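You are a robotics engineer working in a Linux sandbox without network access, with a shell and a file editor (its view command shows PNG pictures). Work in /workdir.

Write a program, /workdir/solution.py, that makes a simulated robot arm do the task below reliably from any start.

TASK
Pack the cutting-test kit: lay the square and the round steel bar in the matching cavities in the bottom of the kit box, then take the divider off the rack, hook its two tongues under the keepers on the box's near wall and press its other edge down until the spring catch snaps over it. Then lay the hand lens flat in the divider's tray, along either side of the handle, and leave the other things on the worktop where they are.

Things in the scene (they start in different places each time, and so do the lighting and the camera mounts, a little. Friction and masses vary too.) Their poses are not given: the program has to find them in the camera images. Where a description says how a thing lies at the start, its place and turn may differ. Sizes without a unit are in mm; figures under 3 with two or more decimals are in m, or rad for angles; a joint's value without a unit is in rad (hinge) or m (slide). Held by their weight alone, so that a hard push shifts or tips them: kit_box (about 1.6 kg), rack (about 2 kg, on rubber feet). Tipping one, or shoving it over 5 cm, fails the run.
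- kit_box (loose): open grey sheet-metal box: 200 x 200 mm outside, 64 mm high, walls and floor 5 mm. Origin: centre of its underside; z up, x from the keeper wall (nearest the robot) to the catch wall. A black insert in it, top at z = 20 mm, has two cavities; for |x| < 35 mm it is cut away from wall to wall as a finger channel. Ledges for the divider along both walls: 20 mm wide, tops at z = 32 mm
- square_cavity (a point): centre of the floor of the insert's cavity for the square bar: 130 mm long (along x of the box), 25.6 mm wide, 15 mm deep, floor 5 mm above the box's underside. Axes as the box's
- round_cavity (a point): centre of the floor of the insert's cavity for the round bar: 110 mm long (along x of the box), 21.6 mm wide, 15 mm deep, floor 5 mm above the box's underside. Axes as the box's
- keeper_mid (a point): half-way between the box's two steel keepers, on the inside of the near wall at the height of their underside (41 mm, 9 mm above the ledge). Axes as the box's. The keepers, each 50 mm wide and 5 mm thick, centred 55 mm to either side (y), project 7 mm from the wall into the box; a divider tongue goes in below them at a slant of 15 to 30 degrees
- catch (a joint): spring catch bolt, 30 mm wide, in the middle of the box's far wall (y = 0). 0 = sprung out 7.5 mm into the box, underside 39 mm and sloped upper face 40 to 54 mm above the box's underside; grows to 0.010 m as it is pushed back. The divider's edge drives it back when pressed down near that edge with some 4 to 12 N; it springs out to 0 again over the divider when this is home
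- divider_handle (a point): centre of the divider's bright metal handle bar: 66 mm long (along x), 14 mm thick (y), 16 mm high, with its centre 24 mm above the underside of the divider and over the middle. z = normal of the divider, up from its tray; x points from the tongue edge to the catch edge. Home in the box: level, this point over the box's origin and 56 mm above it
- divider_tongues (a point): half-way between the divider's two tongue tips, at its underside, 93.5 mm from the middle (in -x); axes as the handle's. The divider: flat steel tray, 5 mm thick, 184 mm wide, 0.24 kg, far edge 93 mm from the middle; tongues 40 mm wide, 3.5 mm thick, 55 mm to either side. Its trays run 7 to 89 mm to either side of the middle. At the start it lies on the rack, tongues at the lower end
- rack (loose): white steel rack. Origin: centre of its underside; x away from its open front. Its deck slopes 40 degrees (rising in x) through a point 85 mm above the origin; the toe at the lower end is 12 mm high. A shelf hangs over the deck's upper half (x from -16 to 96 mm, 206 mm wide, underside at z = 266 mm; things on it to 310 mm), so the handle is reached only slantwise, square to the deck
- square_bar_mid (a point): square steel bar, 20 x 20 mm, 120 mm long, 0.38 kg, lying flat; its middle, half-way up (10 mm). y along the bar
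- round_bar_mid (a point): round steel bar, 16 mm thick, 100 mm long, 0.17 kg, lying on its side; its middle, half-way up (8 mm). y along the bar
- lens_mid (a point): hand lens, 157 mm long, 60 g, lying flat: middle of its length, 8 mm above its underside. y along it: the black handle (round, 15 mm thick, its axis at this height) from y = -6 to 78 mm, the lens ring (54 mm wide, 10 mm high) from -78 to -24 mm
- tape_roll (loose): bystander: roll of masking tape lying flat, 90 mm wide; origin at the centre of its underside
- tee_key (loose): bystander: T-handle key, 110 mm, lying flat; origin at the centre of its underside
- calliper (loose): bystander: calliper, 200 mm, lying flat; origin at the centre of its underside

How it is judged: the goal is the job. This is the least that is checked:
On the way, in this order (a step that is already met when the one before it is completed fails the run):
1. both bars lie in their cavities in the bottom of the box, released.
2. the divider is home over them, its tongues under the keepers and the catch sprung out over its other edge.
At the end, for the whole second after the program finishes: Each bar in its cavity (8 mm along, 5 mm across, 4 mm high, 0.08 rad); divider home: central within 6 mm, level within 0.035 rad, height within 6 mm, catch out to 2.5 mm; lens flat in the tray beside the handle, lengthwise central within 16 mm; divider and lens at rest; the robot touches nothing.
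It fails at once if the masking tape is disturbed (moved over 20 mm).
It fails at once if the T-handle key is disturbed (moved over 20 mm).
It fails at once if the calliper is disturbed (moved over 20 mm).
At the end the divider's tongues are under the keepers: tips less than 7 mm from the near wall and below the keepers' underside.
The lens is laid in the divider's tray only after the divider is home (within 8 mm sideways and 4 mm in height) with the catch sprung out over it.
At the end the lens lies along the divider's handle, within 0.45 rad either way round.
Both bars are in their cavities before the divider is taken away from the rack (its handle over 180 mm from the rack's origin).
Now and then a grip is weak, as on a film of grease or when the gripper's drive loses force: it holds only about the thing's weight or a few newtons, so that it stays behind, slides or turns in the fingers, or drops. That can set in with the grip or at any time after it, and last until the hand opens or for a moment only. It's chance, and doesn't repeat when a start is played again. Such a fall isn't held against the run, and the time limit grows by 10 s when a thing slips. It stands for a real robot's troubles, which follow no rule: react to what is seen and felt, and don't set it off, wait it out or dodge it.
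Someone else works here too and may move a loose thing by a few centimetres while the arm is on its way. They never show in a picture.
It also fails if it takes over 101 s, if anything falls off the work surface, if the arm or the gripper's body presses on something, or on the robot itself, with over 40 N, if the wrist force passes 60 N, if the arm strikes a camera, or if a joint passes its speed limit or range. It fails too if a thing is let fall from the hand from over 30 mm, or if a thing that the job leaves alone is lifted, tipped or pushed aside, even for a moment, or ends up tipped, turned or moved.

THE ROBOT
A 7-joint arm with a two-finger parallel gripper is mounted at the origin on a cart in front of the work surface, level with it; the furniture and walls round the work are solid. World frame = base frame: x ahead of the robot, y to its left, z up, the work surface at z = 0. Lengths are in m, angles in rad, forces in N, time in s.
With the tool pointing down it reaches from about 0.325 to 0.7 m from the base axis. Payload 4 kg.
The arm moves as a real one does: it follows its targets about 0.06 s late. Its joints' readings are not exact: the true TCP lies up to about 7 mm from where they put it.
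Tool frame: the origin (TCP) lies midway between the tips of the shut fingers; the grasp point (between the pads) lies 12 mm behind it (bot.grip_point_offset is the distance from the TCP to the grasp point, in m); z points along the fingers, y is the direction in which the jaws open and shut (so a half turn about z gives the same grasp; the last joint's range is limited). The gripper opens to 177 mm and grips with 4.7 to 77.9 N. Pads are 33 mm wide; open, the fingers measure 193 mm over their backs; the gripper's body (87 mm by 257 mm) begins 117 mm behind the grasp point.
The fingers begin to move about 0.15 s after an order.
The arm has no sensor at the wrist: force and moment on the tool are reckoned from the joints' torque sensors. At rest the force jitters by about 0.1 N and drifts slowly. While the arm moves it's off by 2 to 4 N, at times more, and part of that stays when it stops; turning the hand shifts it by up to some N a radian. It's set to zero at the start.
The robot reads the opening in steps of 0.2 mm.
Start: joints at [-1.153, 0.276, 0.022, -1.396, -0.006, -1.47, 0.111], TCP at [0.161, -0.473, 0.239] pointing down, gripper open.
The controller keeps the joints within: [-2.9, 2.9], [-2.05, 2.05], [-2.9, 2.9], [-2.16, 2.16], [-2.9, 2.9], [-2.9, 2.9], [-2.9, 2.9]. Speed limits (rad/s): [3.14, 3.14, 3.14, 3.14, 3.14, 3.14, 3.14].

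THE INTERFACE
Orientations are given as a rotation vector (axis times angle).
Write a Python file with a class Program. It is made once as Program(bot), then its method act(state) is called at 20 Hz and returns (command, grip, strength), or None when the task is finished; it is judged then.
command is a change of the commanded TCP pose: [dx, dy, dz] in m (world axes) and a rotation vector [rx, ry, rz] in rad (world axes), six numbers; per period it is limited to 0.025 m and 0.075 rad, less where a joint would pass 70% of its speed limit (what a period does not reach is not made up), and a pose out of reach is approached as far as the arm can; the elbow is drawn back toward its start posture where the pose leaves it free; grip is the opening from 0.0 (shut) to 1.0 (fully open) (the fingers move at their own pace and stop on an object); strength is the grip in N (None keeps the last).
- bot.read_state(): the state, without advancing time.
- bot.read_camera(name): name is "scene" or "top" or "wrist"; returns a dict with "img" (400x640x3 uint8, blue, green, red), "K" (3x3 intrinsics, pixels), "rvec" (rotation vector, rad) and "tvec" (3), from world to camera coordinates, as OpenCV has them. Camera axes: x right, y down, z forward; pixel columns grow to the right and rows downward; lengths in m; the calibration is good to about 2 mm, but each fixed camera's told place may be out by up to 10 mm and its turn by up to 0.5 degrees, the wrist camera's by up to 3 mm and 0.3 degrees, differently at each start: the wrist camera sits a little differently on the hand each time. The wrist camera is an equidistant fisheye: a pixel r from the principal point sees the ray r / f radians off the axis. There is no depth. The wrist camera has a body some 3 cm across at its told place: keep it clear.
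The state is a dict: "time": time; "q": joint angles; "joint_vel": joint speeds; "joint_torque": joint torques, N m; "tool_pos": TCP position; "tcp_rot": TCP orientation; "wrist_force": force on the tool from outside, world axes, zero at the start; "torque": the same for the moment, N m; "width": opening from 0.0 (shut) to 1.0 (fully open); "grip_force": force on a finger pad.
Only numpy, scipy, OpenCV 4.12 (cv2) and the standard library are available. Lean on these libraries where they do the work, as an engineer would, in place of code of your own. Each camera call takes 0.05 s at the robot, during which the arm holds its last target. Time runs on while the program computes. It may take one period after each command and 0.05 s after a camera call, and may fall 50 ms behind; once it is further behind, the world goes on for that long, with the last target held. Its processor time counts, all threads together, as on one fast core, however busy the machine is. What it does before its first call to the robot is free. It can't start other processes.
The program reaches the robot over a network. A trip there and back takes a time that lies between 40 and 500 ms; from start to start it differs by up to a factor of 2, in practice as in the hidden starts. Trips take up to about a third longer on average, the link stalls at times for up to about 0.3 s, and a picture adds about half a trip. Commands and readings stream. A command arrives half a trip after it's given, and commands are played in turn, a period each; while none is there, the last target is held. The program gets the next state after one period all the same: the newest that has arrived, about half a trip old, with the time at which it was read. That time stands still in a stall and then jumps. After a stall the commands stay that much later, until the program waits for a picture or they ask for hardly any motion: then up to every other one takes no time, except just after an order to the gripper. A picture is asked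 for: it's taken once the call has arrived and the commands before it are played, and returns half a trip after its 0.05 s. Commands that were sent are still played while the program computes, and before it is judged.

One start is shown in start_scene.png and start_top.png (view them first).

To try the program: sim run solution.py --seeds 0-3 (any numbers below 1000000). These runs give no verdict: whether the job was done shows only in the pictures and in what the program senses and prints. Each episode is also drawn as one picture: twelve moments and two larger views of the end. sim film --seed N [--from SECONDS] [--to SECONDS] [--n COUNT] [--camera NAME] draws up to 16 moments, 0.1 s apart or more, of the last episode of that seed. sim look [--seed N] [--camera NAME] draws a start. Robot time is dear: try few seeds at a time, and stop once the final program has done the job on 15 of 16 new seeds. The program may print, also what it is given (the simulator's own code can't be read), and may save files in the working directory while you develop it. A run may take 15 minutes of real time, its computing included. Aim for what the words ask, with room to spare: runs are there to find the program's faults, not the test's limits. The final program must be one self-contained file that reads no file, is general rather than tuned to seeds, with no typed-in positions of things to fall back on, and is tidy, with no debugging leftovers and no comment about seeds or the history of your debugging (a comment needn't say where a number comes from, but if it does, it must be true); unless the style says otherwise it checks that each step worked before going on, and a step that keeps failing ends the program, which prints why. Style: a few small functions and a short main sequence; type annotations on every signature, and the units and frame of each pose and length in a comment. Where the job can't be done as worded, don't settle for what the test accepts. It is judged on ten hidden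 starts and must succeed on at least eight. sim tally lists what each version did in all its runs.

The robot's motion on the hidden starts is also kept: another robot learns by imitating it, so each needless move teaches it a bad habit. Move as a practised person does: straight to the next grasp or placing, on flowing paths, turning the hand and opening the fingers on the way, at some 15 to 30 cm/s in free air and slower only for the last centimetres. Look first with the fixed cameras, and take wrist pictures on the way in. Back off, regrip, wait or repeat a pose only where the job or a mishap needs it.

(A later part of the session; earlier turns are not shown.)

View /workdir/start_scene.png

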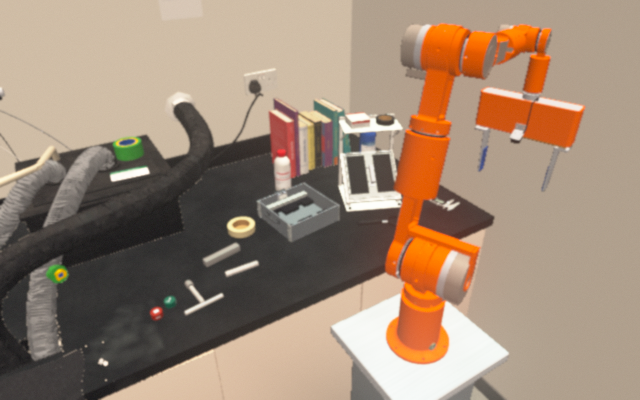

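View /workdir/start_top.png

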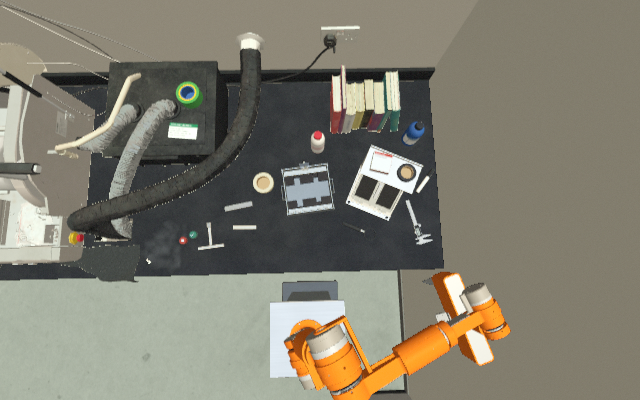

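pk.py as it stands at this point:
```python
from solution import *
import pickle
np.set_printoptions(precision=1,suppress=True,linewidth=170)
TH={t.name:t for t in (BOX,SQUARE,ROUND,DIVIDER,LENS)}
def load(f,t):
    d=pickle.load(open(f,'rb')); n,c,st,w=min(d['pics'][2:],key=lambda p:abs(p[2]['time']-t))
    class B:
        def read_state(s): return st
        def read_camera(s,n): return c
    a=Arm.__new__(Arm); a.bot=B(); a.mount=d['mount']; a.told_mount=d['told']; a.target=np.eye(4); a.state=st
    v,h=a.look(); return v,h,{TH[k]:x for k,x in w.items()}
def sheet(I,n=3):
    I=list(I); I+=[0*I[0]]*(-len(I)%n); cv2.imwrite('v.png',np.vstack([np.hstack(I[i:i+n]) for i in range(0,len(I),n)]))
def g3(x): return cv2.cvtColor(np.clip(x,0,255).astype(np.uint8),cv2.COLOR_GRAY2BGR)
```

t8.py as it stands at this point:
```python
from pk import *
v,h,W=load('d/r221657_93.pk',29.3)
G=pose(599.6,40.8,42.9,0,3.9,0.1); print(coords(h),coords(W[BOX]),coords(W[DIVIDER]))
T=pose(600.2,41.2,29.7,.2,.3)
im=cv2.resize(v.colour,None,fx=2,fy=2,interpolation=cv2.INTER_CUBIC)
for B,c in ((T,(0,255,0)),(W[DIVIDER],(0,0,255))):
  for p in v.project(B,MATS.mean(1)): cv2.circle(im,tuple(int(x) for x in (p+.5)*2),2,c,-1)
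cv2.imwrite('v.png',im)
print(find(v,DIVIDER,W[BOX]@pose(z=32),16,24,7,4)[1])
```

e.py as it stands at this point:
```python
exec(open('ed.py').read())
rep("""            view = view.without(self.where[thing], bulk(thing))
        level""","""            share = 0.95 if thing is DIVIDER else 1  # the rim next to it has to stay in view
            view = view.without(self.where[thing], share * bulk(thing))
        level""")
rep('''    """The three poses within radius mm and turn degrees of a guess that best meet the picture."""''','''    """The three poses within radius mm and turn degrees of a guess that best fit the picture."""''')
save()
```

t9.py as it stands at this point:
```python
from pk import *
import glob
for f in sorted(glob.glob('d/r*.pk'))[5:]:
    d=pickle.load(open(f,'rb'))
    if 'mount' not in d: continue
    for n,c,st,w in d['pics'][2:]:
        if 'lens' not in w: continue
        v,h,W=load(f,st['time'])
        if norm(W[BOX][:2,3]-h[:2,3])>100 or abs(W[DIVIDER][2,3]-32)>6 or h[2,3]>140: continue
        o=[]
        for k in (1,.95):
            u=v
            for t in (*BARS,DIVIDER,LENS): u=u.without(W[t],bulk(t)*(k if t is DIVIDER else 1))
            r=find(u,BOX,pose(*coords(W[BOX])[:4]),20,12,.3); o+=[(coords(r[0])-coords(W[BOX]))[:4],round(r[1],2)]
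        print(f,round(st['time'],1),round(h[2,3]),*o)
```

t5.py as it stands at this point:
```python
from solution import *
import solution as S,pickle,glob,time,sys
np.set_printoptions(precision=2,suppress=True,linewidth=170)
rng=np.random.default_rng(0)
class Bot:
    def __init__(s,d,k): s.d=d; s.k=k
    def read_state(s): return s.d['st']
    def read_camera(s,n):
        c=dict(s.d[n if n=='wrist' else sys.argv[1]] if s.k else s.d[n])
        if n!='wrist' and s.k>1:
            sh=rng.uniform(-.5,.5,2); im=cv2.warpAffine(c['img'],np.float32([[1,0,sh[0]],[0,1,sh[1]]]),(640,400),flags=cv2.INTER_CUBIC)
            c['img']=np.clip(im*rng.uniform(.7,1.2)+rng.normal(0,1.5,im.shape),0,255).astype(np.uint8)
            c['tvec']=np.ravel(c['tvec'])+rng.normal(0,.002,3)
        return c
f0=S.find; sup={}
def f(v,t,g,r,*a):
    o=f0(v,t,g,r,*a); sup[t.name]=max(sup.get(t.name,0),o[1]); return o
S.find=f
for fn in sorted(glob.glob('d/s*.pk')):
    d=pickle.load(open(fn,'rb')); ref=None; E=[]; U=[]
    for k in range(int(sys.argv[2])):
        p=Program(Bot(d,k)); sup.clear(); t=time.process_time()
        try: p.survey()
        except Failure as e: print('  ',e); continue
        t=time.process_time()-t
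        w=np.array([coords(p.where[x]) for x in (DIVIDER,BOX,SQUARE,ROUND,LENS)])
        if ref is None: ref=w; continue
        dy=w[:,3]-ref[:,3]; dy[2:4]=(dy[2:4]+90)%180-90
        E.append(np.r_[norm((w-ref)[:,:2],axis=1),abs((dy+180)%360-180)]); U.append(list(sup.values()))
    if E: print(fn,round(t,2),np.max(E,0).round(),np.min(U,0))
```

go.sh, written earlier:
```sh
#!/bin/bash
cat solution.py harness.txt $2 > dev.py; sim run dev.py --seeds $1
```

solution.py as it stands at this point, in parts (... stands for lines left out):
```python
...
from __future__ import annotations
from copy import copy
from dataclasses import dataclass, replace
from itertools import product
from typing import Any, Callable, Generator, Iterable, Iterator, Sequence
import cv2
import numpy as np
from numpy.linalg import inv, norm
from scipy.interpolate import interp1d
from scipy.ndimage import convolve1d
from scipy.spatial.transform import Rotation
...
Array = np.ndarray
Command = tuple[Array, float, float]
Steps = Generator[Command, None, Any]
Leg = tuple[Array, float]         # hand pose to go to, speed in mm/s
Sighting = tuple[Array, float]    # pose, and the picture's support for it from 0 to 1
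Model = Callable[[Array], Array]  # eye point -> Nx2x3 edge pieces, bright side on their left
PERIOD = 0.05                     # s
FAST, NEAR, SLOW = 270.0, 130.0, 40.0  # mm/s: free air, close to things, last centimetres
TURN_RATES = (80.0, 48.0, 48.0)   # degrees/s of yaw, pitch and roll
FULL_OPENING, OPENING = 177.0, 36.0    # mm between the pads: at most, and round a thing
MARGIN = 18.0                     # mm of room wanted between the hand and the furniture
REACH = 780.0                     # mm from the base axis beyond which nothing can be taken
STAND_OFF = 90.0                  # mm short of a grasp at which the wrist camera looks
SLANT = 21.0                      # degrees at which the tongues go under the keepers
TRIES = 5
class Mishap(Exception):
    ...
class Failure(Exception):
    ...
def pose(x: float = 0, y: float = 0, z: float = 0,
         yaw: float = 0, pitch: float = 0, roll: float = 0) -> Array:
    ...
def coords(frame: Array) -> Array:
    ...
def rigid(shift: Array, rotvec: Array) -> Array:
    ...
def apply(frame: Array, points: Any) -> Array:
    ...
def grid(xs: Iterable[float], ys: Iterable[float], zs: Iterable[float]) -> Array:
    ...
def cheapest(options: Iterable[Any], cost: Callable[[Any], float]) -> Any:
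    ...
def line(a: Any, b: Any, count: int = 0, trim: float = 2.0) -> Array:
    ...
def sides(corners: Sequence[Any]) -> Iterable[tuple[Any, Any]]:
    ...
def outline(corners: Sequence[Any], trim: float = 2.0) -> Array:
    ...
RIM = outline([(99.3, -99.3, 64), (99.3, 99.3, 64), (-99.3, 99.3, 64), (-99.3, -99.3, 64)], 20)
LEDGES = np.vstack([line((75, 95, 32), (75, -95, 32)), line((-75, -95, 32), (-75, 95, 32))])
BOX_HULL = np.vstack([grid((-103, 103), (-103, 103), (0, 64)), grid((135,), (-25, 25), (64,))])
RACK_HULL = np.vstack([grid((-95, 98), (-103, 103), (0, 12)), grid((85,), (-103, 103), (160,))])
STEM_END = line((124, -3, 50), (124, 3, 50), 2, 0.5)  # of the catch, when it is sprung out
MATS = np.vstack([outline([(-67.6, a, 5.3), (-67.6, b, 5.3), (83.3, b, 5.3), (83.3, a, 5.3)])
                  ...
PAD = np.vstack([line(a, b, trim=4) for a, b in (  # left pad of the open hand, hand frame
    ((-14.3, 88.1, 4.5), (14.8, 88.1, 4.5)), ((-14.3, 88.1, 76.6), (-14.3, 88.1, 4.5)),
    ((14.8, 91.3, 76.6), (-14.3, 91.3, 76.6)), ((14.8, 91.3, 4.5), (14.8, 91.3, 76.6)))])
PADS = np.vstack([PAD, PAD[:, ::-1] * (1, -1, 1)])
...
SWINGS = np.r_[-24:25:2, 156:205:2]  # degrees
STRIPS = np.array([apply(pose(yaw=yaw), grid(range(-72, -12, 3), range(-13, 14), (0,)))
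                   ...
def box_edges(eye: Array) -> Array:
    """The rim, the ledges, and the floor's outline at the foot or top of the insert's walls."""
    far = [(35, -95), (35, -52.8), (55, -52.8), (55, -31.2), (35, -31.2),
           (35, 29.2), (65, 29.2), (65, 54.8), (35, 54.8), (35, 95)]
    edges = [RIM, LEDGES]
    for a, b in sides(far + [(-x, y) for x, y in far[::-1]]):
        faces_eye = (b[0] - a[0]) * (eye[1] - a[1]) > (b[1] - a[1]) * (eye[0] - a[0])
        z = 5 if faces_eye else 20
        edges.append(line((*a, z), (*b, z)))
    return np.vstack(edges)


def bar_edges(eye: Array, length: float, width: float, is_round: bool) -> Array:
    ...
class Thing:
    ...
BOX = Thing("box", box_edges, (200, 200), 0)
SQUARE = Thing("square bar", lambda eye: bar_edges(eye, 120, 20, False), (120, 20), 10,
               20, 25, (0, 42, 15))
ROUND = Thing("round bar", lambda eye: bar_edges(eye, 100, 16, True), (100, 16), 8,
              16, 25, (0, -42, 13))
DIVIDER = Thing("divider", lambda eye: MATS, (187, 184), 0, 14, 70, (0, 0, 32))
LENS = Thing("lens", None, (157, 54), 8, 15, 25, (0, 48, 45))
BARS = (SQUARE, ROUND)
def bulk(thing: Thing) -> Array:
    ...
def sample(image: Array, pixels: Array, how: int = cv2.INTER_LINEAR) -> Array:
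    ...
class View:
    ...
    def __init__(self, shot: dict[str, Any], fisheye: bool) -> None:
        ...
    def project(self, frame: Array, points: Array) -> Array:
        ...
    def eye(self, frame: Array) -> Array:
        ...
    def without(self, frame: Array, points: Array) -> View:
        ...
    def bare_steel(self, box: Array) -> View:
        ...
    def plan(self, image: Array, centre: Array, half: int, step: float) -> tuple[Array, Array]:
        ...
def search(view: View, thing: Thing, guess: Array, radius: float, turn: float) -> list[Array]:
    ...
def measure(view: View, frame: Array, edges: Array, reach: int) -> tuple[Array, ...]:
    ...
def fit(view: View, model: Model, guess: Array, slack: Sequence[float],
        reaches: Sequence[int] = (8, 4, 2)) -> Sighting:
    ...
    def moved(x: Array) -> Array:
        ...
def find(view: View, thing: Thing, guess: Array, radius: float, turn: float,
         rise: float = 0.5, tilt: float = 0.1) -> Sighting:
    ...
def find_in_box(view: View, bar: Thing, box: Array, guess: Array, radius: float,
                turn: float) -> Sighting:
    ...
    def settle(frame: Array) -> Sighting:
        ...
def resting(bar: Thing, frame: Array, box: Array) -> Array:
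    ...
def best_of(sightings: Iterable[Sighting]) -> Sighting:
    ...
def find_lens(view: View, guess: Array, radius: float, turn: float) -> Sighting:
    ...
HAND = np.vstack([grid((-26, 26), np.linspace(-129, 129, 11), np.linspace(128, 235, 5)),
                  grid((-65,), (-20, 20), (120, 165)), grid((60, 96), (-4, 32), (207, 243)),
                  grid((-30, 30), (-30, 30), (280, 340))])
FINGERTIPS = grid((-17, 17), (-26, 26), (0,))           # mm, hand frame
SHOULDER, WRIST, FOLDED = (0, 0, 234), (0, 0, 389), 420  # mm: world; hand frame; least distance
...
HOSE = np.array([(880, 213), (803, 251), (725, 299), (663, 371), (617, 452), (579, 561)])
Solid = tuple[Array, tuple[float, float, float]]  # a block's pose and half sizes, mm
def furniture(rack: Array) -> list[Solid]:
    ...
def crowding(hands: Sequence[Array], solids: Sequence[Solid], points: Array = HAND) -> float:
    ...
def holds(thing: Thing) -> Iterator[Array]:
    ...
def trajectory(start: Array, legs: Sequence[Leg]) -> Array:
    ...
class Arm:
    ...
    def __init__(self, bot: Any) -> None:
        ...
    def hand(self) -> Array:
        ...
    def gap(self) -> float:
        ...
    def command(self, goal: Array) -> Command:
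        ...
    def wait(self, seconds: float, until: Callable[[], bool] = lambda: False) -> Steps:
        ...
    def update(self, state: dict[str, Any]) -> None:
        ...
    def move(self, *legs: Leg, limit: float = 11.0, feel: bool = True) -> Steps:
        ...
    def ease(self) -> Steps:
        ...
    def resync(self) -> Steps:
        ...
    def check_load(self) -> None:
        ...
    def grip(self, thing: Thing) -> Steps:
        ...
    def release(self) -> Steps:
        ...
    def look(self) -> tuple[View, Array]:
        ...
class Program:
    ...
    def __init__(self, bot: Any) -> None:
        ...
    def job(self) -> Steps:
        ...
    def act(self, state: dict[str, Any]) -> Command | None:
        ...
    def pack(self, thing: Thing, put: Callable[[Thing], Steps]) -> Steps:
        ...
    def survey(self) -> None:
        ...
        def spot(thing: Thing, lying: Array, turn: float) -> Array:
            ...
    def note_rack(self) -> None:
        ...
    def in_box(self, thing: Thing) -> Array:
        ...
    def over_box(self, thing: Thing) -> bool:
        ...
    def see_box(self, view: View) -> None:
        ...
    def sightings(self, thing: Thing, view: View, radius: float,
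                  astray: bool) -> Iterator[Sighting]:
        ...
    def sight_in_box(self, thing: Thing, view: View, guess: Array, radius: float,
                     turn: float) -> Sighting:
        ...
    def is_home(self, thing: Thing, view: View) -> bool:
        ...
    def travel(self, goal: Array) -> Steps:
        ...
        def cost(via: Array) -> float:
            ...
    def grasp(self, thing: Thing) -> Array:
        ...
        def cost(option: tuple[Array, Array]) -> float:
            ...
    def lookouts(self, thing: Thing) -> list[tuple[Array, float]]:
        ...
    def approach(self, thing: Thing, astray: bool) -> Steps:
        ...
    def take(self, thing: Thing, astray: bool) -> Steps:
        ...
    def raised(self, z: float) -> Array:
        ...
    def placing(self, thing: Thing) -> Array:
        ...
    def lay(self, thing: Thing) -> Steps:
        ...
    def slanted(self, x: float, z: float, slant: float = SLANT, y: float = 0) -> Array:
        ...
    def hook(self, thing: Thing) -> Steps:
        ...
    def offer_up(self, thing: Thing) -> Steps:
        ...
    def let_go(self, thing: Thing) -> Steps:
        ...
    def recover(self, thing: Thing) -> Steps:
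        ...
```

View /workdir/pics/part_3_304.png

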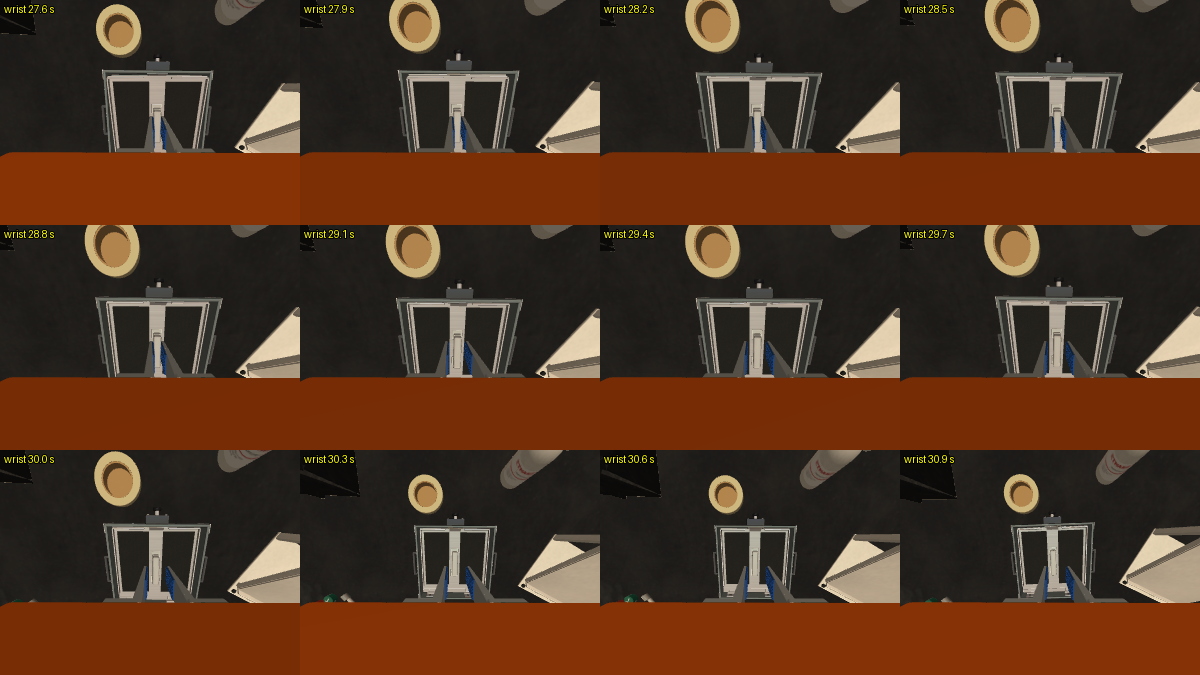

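```bash
cd /workdir && ./go.sh 304 2>&1 | sed -n '1,26p'
```

```text
seed 304: ran (40.42 s, 0.25 s of it while the program computed)
  peaks (forces smoothed over 0.04 s; joint_speed as a share of its limit): {'wrist_N': 18.03, 'joint_speed': 0.44}
  printed:
        4.3 square bar [446.6 289.    9.4  83.4   0.   -0. ] moved [ 3.8 -5.8 -0.9  0.1  0.  -0. ] 1.0
        8.2 box        [596.4  87.2  -1.2   2.7  -0.    0. ] moved [ 5.5 -4.4 -1.5  0.4 -0.   0. ] 0.99
       10.3 square bar in box [-0.2 41.8 15.1  0.1  0.   0. ] 0.96
       10.3 box        [595.8  86.9  -1.2   2.6   0.   -0. ] moved [-0.6 -0.3  0.  -0.   0.  -0. ] 0.96
       12.4 round bar  [545.5 293.    7.4  89.3   0.   -0. ] moved [ 4.2 -6.1  0.6  0.5  0.  -0. ] 1.0
       16.5 box        [596.7  86.3  -0.5   2.7   0.1   0.1] moved [ 0.9 -0.7  0.7  0.1  0.1  0.1] 0.98
       18.5 round bar  in box [  0.3 -42.2  13.2   0.    0.    0. ] 0.97
       18.5 box        [595.9  86.2  -0.5   2.7   0.1   0.1] moved [-0.7 -0.1 -0.   0.   0.1  0.1] 0.98
       20.7 divider    [ 561.5 -267.7   85.9  -25.    40.    -0. ] moved [ 7.  -7.3  1.   0.4  0.  -0. ] 0.98
       24.6 divider    [602.7  27.1 124.3   2.8  21.5  -0.2] moved [-0.7 -0.1 -0.7  0.   0.4 -0.3] 0.97
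       24.6 box        [596.9  86.6  -0.5   2.9  -0.    0.1] moved [ 1.   0.4  0.   0.2 -0.   0.1] 0.91
       29.2 divider    [597.2  87.1  30.2   2.8   0.3   0.1] moved [ 0.5  0.1 -0.  -0.1  1.   0.1] 0.97
       29.2 box        [597.9  86.9  -1.5   2.6   0.1   0. ] moved [ 0.9  0.4 -1.  -0.3  0.1  0. ] 0.83
       29.2 box        [597.9  86.9  -1.5   2.6   0.1   0. ] moved [ 0.9  0.4 -1.  -0.3  0.1  0. ] 0.83
    At 29.2 s the divider does not lie in its place.
       30.5 box        [596.7  87.1  -1.2   2.7   0.1  -0. ] moved [-1.2  0.2  0.3  0.1  0.1 -0. ] 0.97
       30.5 divider    [598.   87.4  30.1   2.8   0.3   0.2] moved [ 0.8  0.3 -0.1  0.  -0.1  0.1] 0.97
       32.4 lens       [ 413.3 -144.8    6.8  -90.    -0.     0. ] moved [ 6.3 -7.   0.   2.   0.   0. ] 1.0
       36.5 box        [596.2  87.6  -1.4   2.6   0.1   0. ] moved [-0.5  0.5 -0.2 -0.   0.1  0. ] 0.97
       38.4 lens       [592.3 138.8  43.6   2.   -0.    0. ] moved [-1.7  3.3  0.  -0.6  0.   0. ] 1.0
       38.4 box        [595.9  87.3  -1.3   2.6   0.1   0. ] moved [-0.3 -0.3  0.1 -0.   0.1  0. ] 0.97
    The kit is packed.
    /workdir/d/r227199_36.pk
```

```bash
cd /workdir && cat > t8.py <<'EOF'
from pk import *
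v,h,W=load('d/r227199_36.pk',29.2)
W[DIVIDER]=pose(597.2,87.1,30.2,2.8,.3,.1)
for t in (*BARS,DIVIDER,LENS): v=v.without(W[t],bulk(t)*(.95 if t is DIVIDER else 1))
G=pose(*coords(W[BOX])[:4]); s=search(v,BOX,G,20,12)[0]; print(coords(s))
for rs in ((6,),(6,4),(6,4,3),(6,4,3,2)):
    r=fit(v,box_edges,s,(8,8,.3,4,.1,.1),rs); print(rs,coords(r[0]),r[1])
e=box_edges(v.eye(s)); far=e.mean(1)[:,0]>99
for reach in (6,4,2):
    n,off,f,vis=measure(v,s,e,reach); print(reach,np.where(vis&f,off,np.nan)[far])
B=r[0]; n,off,f,vis=measure(v,B,e,2)
im=cv2.resize(np.where(v.free[...,None],v.colour,v.colour//2+np.uint8([60,0,0])),None,fx=4,fy=4,interpolation=cv2.INTER_CUBIC)
for p,o,a,b in zip(v.project(B,e.mean(1)),off,f,vis):
    if b: cv2.circle(im,tuple(int(x) for x in (p+.5)*4),2,(0,255,0) if a and abs(o)<1.8 else (0,0,255),-1)
cv2.imwrite('v.png',im[200:700,700:2100])
EOF
python3 t8.py
```

View /workdir/v.png

```text
[596.9  86.6  -0.5   2.9  -0.    0. ]
(6,) [597.6  86.7  -0.8   2.6  -0.    0. ] 0.7888888888888889
(6, 4) [597.7  86.9  -1.3   2.6   0.    0. ] 0.8333333333333334
(6, 4, 3) [597.8  86.9  -1.4   2.6   0.    0. ] 0.8333333333333334
(6, 4, 3, 2) [597.9  86.9  -1.5   2.6   0.1   0. ] 0.8333333333333334
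6 [-2.6 -2.7 -0.8  2.1  2.   2.  -1.1 -1.6 -1.7 -0.9 -1.6  2.1  1.9  1.9  1.9  1.8  1.8  1.7  1.6  1.6  1.7 -2.2 -2.2 -2.  -1.8 -2.  -2.  -2.  -2.4 -2.6 -2.  -2.5 -2.5]
4 [-2.6 -2.7 -0.8  2.1  2.   2.  -1.1 -1.6 -1.7 -0.9 -1.6  2.1  1.9  1.9  1.9  1.8  1.8  1.7  1.6  1.6  1.7 -2.2 -2.2 -2.  -1.8 -2.  -2.  -2.  -2.4 -2.6 -2.  -2.5 -2.5]
2 [ 2.2  2.2 -0.8  2.1  2.   2.  -1.1 -1.6 -1.7 -0.9 -1.6  2.1  1.9  1.9  1.9  1.8  1.8  1.7  1.6  1.6  1.7 -2.2 -2.2 -2.  -1.8 -2.  -2.  -2.  -2.4  1.4 -2.   1.3  1.3]
```

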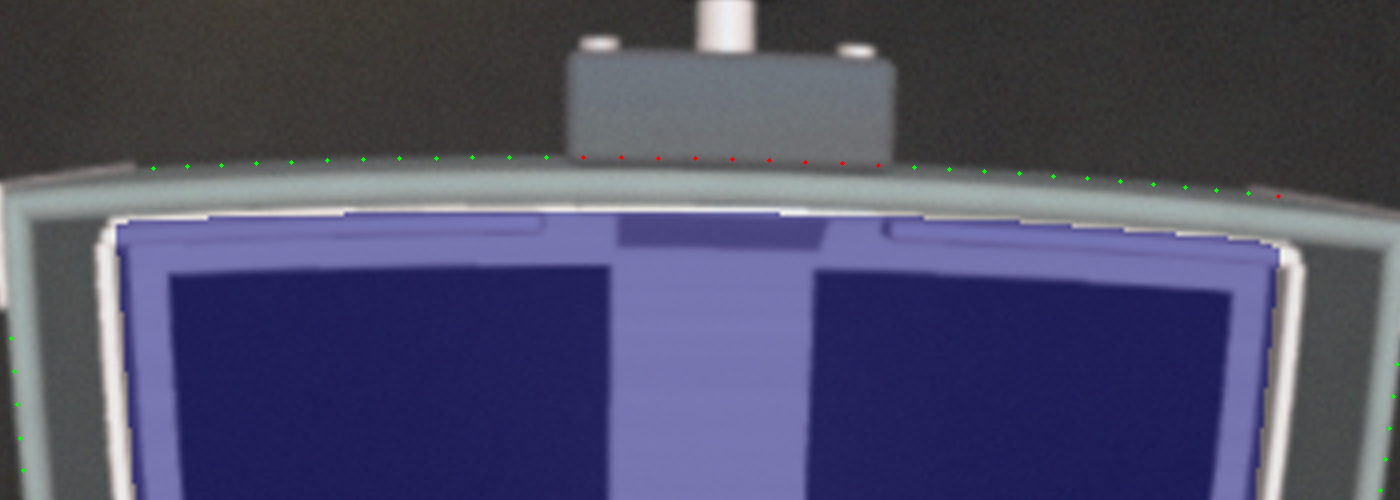

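```bash
cd /workdir && cp solution.py prev.py && cat > e.py <<'EOF'
exec(open('ed.py').read())
rep("""    edges = [RIM, LEDGES]
""","""    # From beyond the far wall its foot passes for its rim, except in front of the catch's housing.
    unclear = (eye[0] > 100) & (RIM[:, 0, 0] > 99) & (abs(RIM[:, 0, 1]) > 22)
    edges = [RIM[~unclear], LEDGES]
""")
save()
EOF
python3 e.py; cat > t9.py <<'EOF'
from pk import *
import glob,prev
for f in sorted(glob.glob('d/r*.pk'))[5:]:
    d=pickle.load(open(f,'rb'))
    if 'mount' not in d: continue
    for n,c,st,w in d['pics'][2:]:
        if 'lens' not in w: continue
        v,h,W=load(f,st['time'])
        if norm(W[BOX][:2,3]-h[:2,3])>100 or v.eye(W[BOX])[0]<96 or h[2,3]>140: continue
        o=[]; u=v
        for t in (*BARS,DIVIDER,LENS): u=u.without(W[t],bulk(t)*(.95 if t is DIVIDER else 1))
        for B in (prev.BOX,BOX):
            r=find(u,B,pose(*coords(W[BOX])[:4]),20,12,.3); o+=[(coords(r[0])-coords(W[BOX]))[:4],round(r[1],2),measure(v,r[0],STEM_END,3)[1].round(1)]
        print(f,round(st['time'],1),round(h[2,3]),round(v.eye(W[BOX])[0]),round(W[DIVIDER][2,3]),*o)
EOF
python3 t9.py; python3 t5.py top 2 | cut -c1-100
```

```text
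d/r191135_32.pk 30.0 97 162 85 [-0.4 -0.7 -1.4 -0. ] 0.98 [1.5 1.6] [-0.4 -0.7 -1.4 -0. ] 0.98 [1.5 1.6]
d/r191135_32.pk 30.9 107 108 85 [0.3 0.5 0.7 0.1] 0.98 [0.4 0.5] [0.3 0.5 0.6 0.1] 0.98 [0.4 0.4]
d/r191234_29.pk 29.4 115 136 85 [ 0.4 -1.6 -1.5  0. ] 0.99 [0.8 0.8] [ 0.5 -1.6 -1.4  0. ] 0.98 [0.9 0.8]
d/r191234_29.pk 36.0 120 148 85 [ 0.4 -1.6 -1.7  0. ] 0.99 [1.  0.9] [ 0.4 -1.6 -1.7  0. ] 0.99 [1. 1.]
d/r191234_29.pk 38.3 120 151 85 [-0.1  0.1 -1.   0.1] 0.99 [1.  1.1] [-0.1  0.1 -1.   0.1] 0.98 [1.1 1.1]
d/r195541_52.pk 29.7 39 108 30 [-3.1  0.3 -1.4  0.2] 0.85 [-2.8 -2.8] [-3.1  0.3 -1.4  0.2] 0.85 [-2.8 -2.8]
d/r195541_52.pk 30.9 133 121 30 [-2.2  0.  -0.   0. ] 0.97 [0.6 0.2] [-2.2  0.  -0.   0. ] 0.96 [0.6 0.3]
d/r219863_43.pk 30.3 40 98 31 [-1.  -0.  -1.  -0.2] 0.97 [0.2 0.3] [-1.  -0.  -1.  -0.2] 0.97 [0.2 0.3]
d/r221663_92.pk 29.4 41 97 31 [-1.5 -0.4 -0.4 -0.3] 0.95 [0.1 0.2] [-1.5 -0.4 -0.4 -0.3] 0.95 [0.1 0.2]
d/r227199_36.pk 29.2 41 104 30 [ 0.9  0.4 -1.  -0.3] 0.83 [ -581520.2 -1211183.2] [-0.8  0.2 -1.1 -0.2] 0.95 [0.3 0.5]
d/s17208340.pk 0.33 [0. 0. 0. 0. 0. 0. 0. 0. 0. 0.] [1.   0.94 1.   1.   1.  ]
d/s17209002.pk 0.38 [0. 0. 0. 0. 0. 0. 0. 0. 0. 0.] [0.96 0.95 1.   1.   1.  ]
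d/s17510524.pk 0.52 [0. 0. 0. 0. 0. 0. 0. 0. 0. 0.] [1.   0.91 1.   1.   1.  ]
d/s17510765.pk 0.36 [0. 0. 0. 0. 0. 0. 0. 0. 0. 0.] [0.99 0.98 1.   1.   1.  ]
d/s17512519.pk 0.37 [0. 0. 0. 0. 0. 0. 0. 0. 0. 0.] [0.96 1.   1.   1.   1.  ]
d/s17512908.pk 0.34 [0. 0. 0. 0. 0. 0. 0. 0. 0. 0.] [1. 1. 1. 1. 1.]
d/s17524543.pk 0.42 [0. 0. 0. 0. 0. 0. 0. 0. 0. 0.] [0.99 0.99 1.   1.   1.  ]
d/s17524980.pk 0.47 [0. 0. 0. 0. 0. 0. 0. 0. 0. 0.] [1.   0.98 1.   1.   1.  ]
d/s17530403.pk 0.58 [0. 0. 0. 0. 0. 0. 0. 0. 0. 0.] [1.   0.94 1.   1.   1.  ]
d/s17531015.pk 0.58 [0. 0. 0. 0. 0. 0. 0. 0. 0. 0.] [1.   0.97 1.   1.   1.  ]
d/s17538247.pk 0.62 [0. 0. 0. 0. 0. 0. 0. 0. 0. 0.] [0.9  0.99 1.   1.   1.  ]
d/s17538285.pk 0.6 [0. 0. 0. 0. 0. 0. 0. 0. 0. 0.] [1.   0.98 1.   1.   1.  ]
d/s17543773.pk 0.49 [0. 0. 0. 0. 0. 0. 0. 0. 0. 0.] [1.   0.99 1.   1.   1.  ]
d/s17544572.pk 0.45 [0. 0. 0. 0. 0. 0. 0. 0. 0. 0.] [0.96 0.99 1.   1.   1.  ]
d/s20906897.pk 0.33 [0. 0. 0. 0. 0. 0. 0. 0. 0. 0.] [1.   0.98 1.   1.   1.  ]
```

```bash
cd /workdir && awk 'length>100{print FILENAME":"FNR": "length}' solution.py; md5sum solution.py && sim run solution.py --seeds 400-403 2>&1 | tail -40
```

```text
9f2c10994220c7b2148b01a9e2395910  solution.py
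seed 400: ran (43.68 s, 0.18 s of it while the program computed)
  peaks (forces smoothed over 0.04 s; joint_speed as a share of its limit): {'wrist_N': 24.53, 'joint_speed': 0.51}
  printed:
    At 23.7 s the divider is not in the fingers.
    The kit is packed.
seed 401: ran (40.72 s, 0.17 s of it while the program computed)
  peaks (forces smoothed over 0.04 s; joint_speed as a share of its limit): {'wrist_N': 18.83, 'joint_speed': 0.57}; upsets: ['square_bar was moved 19 mm at 3.3 s']
  printed:
    The kit is packed.
seed 402: ran (39.59 s, 0.15 s of it while the program computed)
  peaks (forces smoothed over 0.04 s; joint_speed as a share of its limit): {'wrist_N': 24.54, 'joint_speed': 0.44}; upsets: ['square_bar was moved 20 mm at 2.8 s']
  printed:
    The kit is packed.
seed 403: ran (39.58 s, 0.16 s of it while the program computed)
  peaks (forces smoothed over 0.04 s; joint_speed as a share of its limit): {'wrist_N': 24.15, 'joint_speed': 0.35}; upsets: ['square_bar was moved 28 mm at 3.0 s']
  printed:
    The kit is packed.
seed 400 drawn, picture: /workdir/pics/film_70_400.png
seed 401 drawn, picture: /workdir/pics/film_70_401.png
seed 402 drawn, picture: /workdir/pics/film_70_402.png
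seed 403 drawn, picture: /workdir/pics/film_70_403.png
4 run
```

```bash
cd /workdir && sim run solution.py --seeds 404-407 2>&1 | tail -40
```

```text
seed 404: ran (38.89 s, 0.16 s of it while the program computed)
  peaks (forces smoothed over 0.04 s; joint_speed as a share of its limit): {'wrist_N': 19.1, 'joint_speed': 0.51}; upsets: ['square_bar was moved 27 mm at 3.1 s']
  printed:
    The kit is packed.
seed 405: ran (40.31 s, 0.23 s of it while the program computed)
  peaks (forces smoothed over 0.04 s; joint_speed as a share of its limit): {'wrist_N': 14.37, 'joint_speed': 0.4}
  printed:
    The kit is packed.
seed 406: ran (39.73 s, 0.13 s of it while the program computed)
  peaks (forces smoothed over 0.04 s; joint_speed as a share of its limit): {'wrist_N': 26.45, 'joint_speed': 0.38}
  printed:
    The kit is packed.
seed 407: ran (42.58 s, 0.09 s of it while the program computed)
  peaks (forces smoothed over 0.04 s; joint_speed as a share of its limit): {'wrist_N': 23.3, 'joint_speed': 0.46}
  printed:
    At 6.2 s the square bar is not in the fingers.
    The kit is packed.
seed 404 drawn, picture: /workdir/pics/film_74_404.png
seed 405 drawn, picture: /workdir/pics/film_74_405.png
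seed 406 drawn, picture: /workdir/pics/film_74_406.png
seed 407 drawn, picture: /workdir/pics/film_74_407.png
4 run
```

```bash
cd /workdir && sim run solution.py --seeds 408-411 2>&1 | tail -40
```

```text
seed 408: ran (43.63 s, 0.12 s of it while the program computed)
  peaks (forces smoothed over 0.04 s; joint_speed as a share of its limit): {'wrist_N': 21.85, 'joint_speed': 0.46}; upsets: ['square_bar was moved 26 mm at 2.8 s']
  printed:
    At 33.7 s the lens is not in the fingers.
    The kit is packed.
seed 409: ran (38.74 s, 0.32 s of it while the program computed)
  peaks (forces smoothed over 0.04 s; joint_speed as a share of its limit): {'wrist_N': 27.13, 'joint_speed': 0.44}
  printed:
    The kit is packed.
seed 410: ran (40.0 s, 0.16 s of it while the program computed)
  peaks (forces smoothed over 0.04 s; joint_speed as a share of its limit): {'wrist_N': 30.2, 'joint_speed': 0.47}
  printed:
    At 29.0 s the box is not to be seen.
    The kit is packed.
seed 411: ran (39.82 s, 0.29 s of it while the program computed)
  peaks (forces smoothed over 0.04 s; joint_speed as a share of its limit): {'wrist_N': 33.52, 'joint_speed': 0.57}; upsets: ['square_bar was moved 29 mm at 3.5 s']
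  printed:
    The kit is packed.
seed 408 drawn, picture: /workdir/pics/film_78_408.png
seed 409 drawn, picture: /workdir/pics/film_78_409.png
seed 410 drawn, picture: /workdir/pics/film_78_410.png
seed 411 drawn, picture: /workdir/pics/film_78_411.png
4 run
```

```bash
cd /workdir && sim run solution.py --seeds 412-415 2>&1 | tail -40; sim tally | tail -4; ls pics/film_*_4[01]?.png
```

```text
seed 412: ran (38.63 s, 0.37 s of it while the program computed)
  peaks (forces smoothed over 0.04 s; joint_speed as a share of its limit): {'wrist_N': 20.87, 'joint_speed': 0.46}
  printed:
    The kit is packed.
seed 413: ran (40.04 s, 0.17 s of it while the program computed)
  peaks (forces smoothed over 0.04 s; joint_speed as a share of its limit): {'wrist_N': 23.66, 'joint_speed': 0.5}; upsets: ['square_bar was moved 29 mm at 3.2 s']
  printed:
    The kit is packed.
seed 414: ran (39.61 s, 0.25 s of it while the program computed)
  peaks (forces smoothed over 0.04 s; joint_speed as a share of its limit): {'wrist_N': 22.94, 'joint_speed': 0.32}
  printed:
    The kit is packed.
seed 415: ran (38.53 s, 0.19 s of it while the program computed)
  peaks (forces smoothed over 0.04 s; joint_speed as a share of its limit): {'wrist_N': 28.5, 'joint_speed': 0.47}
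  printed:
    The kit is packed.
seed 412 drawn, picture: /workdir/pics/film_82_412.png
seed 413 drawn, picture: /workdir/pics/film_82_413.png
seed 414 drawn, picture: /workdir/pics/film_82_414.png
seed 415 drawn, picture: /workdir/pics/film_82_415.png
4 run
version 17, dev.py: 3 runs, on seeds 30-32; peak wrist force 42 N, highest fall 14 mm, largest shift of a thing to be left alone 0 mm
version 18, solution.py: 8 runs, on seeds 300-307; peak wrist force 27 N, highest fall 13 mm, largest shift of a thing to be left alone 0 mm
version 19, dev.py: 1 runs, on seeds 304; peak wrist force 18 N, highest fall 0 mm, largest shift of a thing to be left alone 0 mm
version 20, solution.py as it stands: 16 runs, on seeds 400-415; peak wrist force 34 N, highest fall 1 mm, largest shift of a thing to be left alone 3 mm
pics/film_70_400.png
pics/film_70_401.png
pics/film_70_402.png
pics/film_70_403.png
pics/film_74_404.png
pics/film_74_405.png
pics/film_74_406.png
pics/film_74_407.png
pics/film_78_408.png
pics/film_78_409.png
pics/film_78_410.png
pics/film_78_411.png
pics/film_82_412.png
pics/film_82_413.png
pics/film_82_414.png
pics/film_82_415.png
```

```bash
cd /workdir && python3 - <<'EOF'
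import cv2,glob,numpy as np
I=[]
for f in sorted(glob.glob('pics/film_*_4[01]?.png'),key=lambda f:f[-7:]):
    t=cv2.resize(cv2.imread(f)[770:1000,230:490],(416,368),interpolation=cv2.INTER_CUBIC); cv2.putText(t,f[-7:-4],(5,25),0,.8,(255,255,255),2); I.append(t)
cv2.imwrite('v.png',np.vstack([np.hstack(I[i:i+4]) for i in range(0,16,4)]))
EOF
sim tally | tail -11; for s in $(seq 400 415); do sim film --seed $s --from 0 --to 38 --n 2 --camera top; done; python3 -c "
import cv2,glob;print(cv2.imread(glob.glob('/workdir/pics/part_*_400.png')[0]).shape)"
```

View /workdir/v.png

```text
version 10, dev.py: 4 runs, on seeds 24-27; peak wrist force 24 N, highest fall 59 mm, largest shift of a thing to be left alone 1 mm
version 11, dev.py: 2 runs, on seeds 26,28; peak wrist force 26 N, highest fall 44 mm, largest shift of a thing to be left alone 0 mm
version 12, solution.py: 4 runs, on seeds 100-103; peak wrist force 23 N, highest fall 0 mm, largest shift of a thing to be left alone 0 mm
version 13, solution.py: 4 runs, on seeds 101,104-106; peak wrist force 25 N, highest fall 0 mm, largest shift of a thing to be left alone 0 mm
version 14, dev.py: 1 runs, on seeds 104; peak wrist force 26 N, highest fall 0 mm, largest shift of a thing to be left alone 0 mm
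version 15, solution.py: 4 runs, on seeds 200-203; peak wrist force 24 N, highest fall 0 mm, largest shift of a thing to be left alone 0 mm
version 16, dev.py: 1 runs, on seeds 203; peak wrist force 22 N, highest fall 5 mm, largest shift of a thing to be left alone 0 mm
version 17, dev.py: 3 runs, on seeds 30-32; peak wrist force 42 N, highest fall 14 mm, largest shift of a thing to be left alone 0 mm
version 18, solution.py: 8 runs, on seeds 300-307; peak wrist force 27 N, highest fall 13 mm, largest shift of a thing to be left alone 0 mm
version 19, dev.py: 1 runs, on seeds 304; peak wrist force 18 N, highest fall 0 mm, largest shift of a thing to be left alone 0 mm
version 20, solution.py as it stands: 16 runs, on seeds 400-415; peak wrist force 34 N, highest fall 1 mm, largest shift of a thing to be left alone 3 mm
picture: /workdir/pics/part_4_400.png
picture: /workdir/pics/part_5_401.png
picture: /workdir/pics/part_6_402.png
picture: /workdir/pics/part_7_403.png
picture: /workdir/pics/part_8_404.png
picture: /workdir/pics/part_9_405.png
picture: /workdir/pics/part_10_406.png
picture: /workdir/pics/part_11_407.png
picture: /workdir/pics/part_12_408.png
picture: /workdir/pics/part_13_409.png
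picture: /workdir/pics/part_14_410.png
picture: /workdir/pics/part_15_411.png
picture: /workdir/pics/part_16_412.png
picture: /workdir/pics/part_17_413.png
picture: /workdir/pics/part_18_414.png
picture: /workdir/pics/part_19_415.png
(450, 1200, 3)
```

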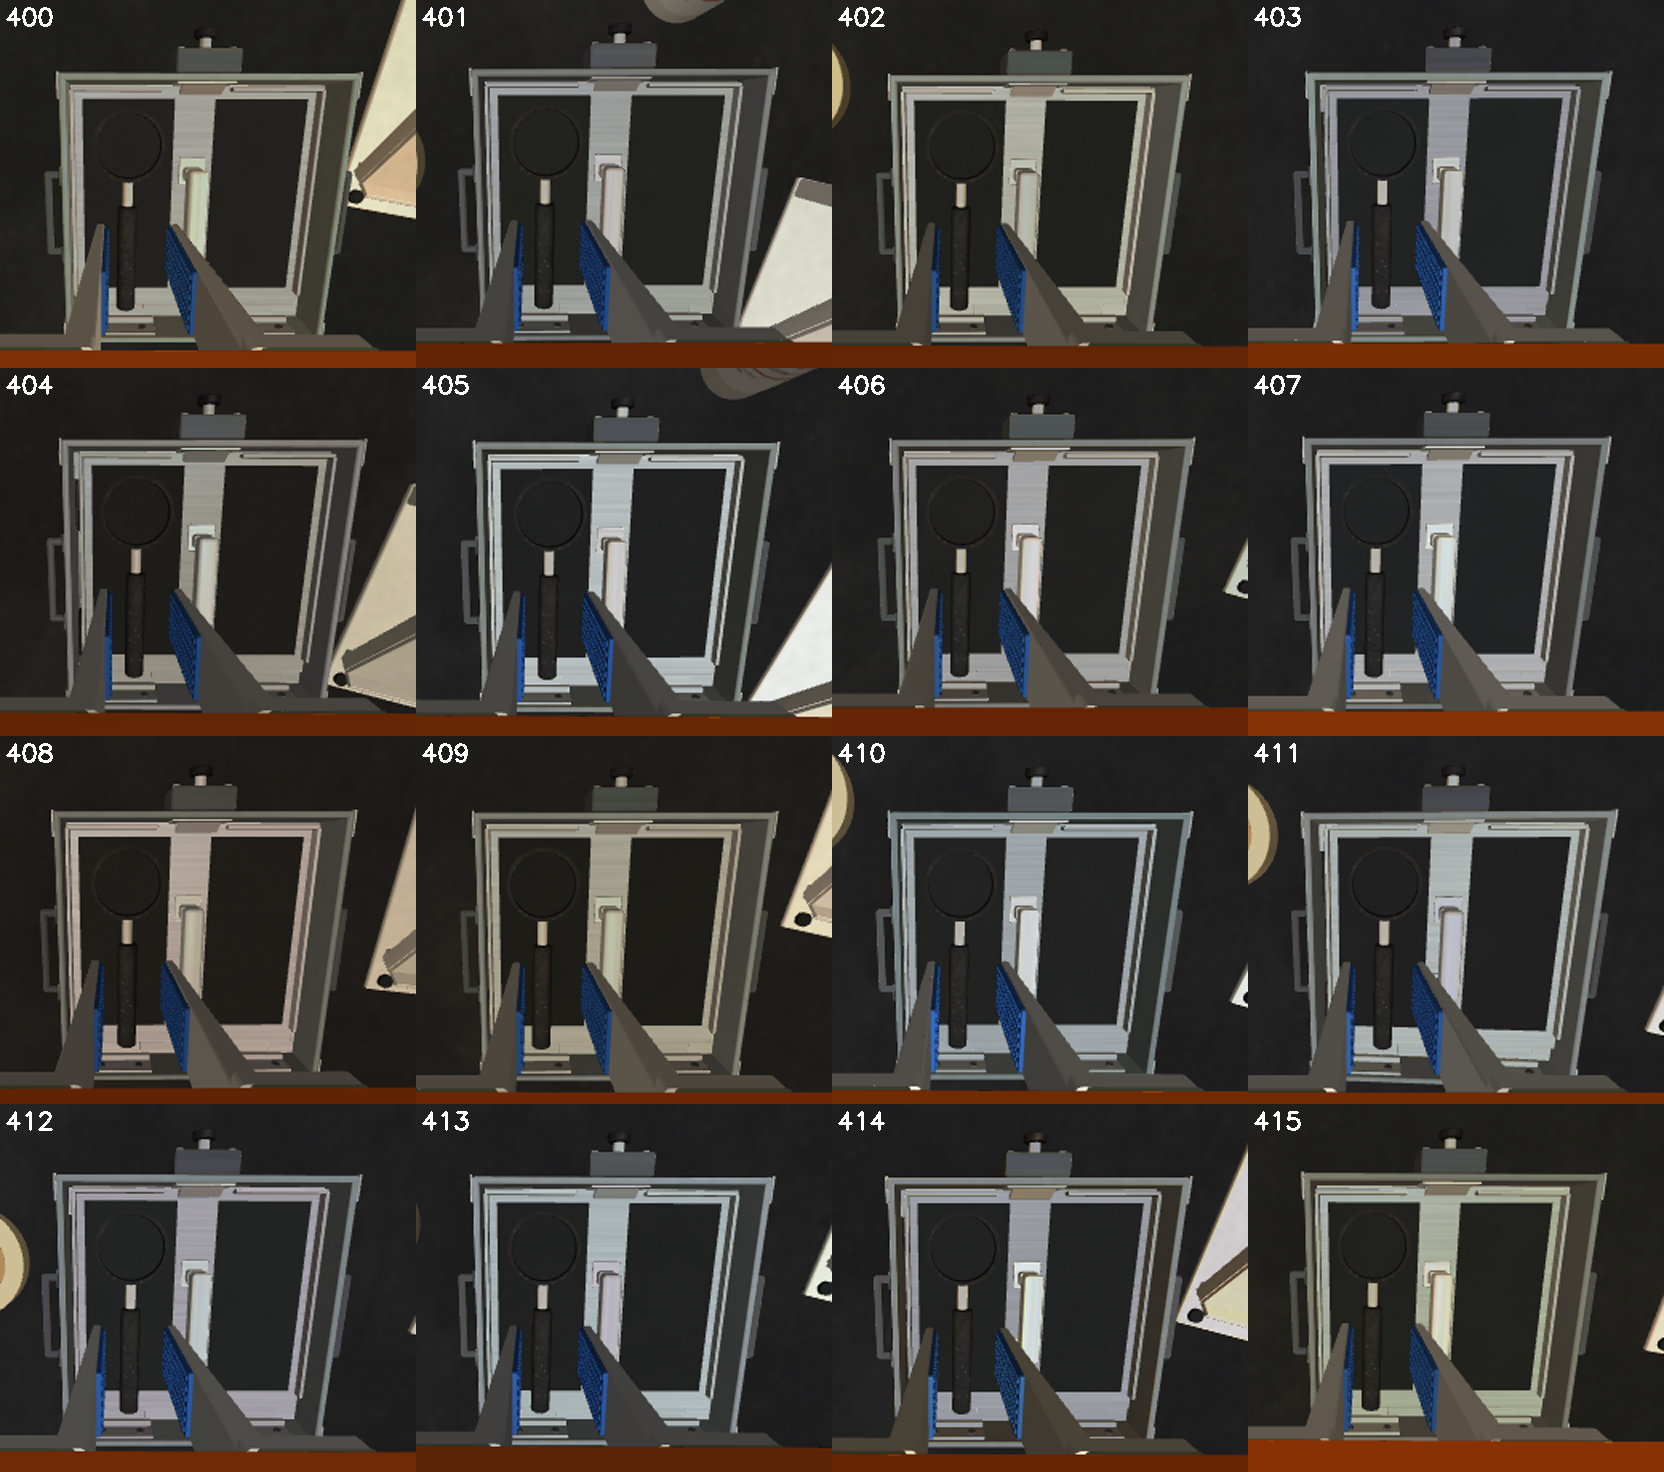

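```bash
cd /workdir && python3 - <<'EOF'
import cv2,glob,numpy as np
I=[]
for s in range(400,416):
    im=cv2.imread(glob.glob(f'pics/part_*_{s}.png')[0]); a,b=im[:,:600],im[:,600:]
    d=np.clip(cv2.absdiff(a,b).astype(int)*3,0,255).astype(np.uint8); t=cv2.resize((d*.8+a*.2).astype(np.uint8)[120:320,150:450],None,fx=1.6,fy=1.6); cv2.putText(t,str(s),(5,25),0,.8,(255,255,255),2); I.append(t)
cv2.imwrite('v.png',np.vstack([np.hstack(I[i:i+4]) for i in range(0,16,4)]))
EOF
```

View /workdir/v.png

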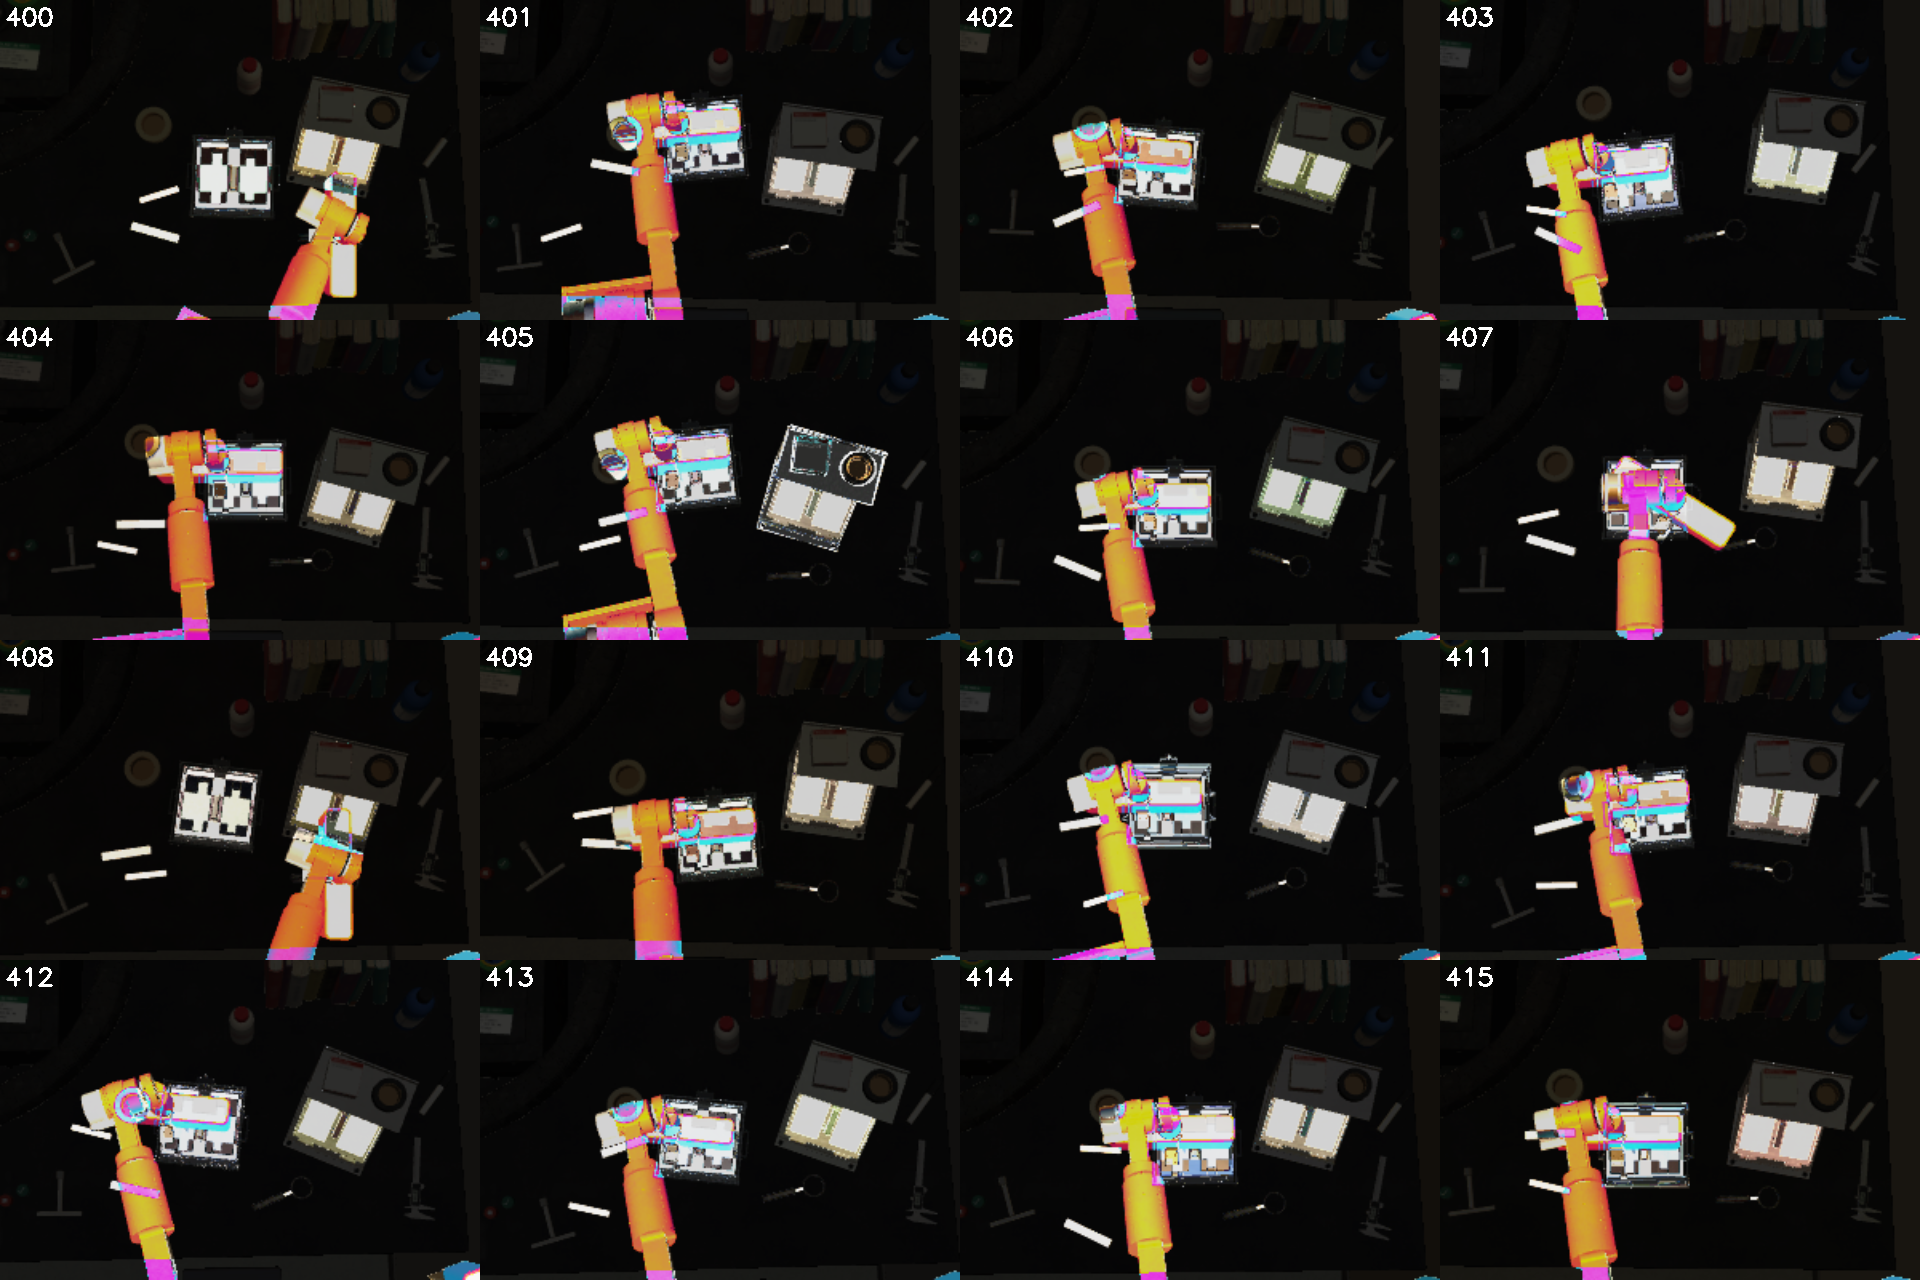

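```bash
cd /workdir && sim film --seed 405 --from 14 --to 36.5 --n 16 --camera top; sim film --seed 410 --from 25 --to 31 --n 16 --camera wrist
```

```text
picture: /workdir/pics/part_20_405.png
picture: /workdir/pics/part_21_410.png
```

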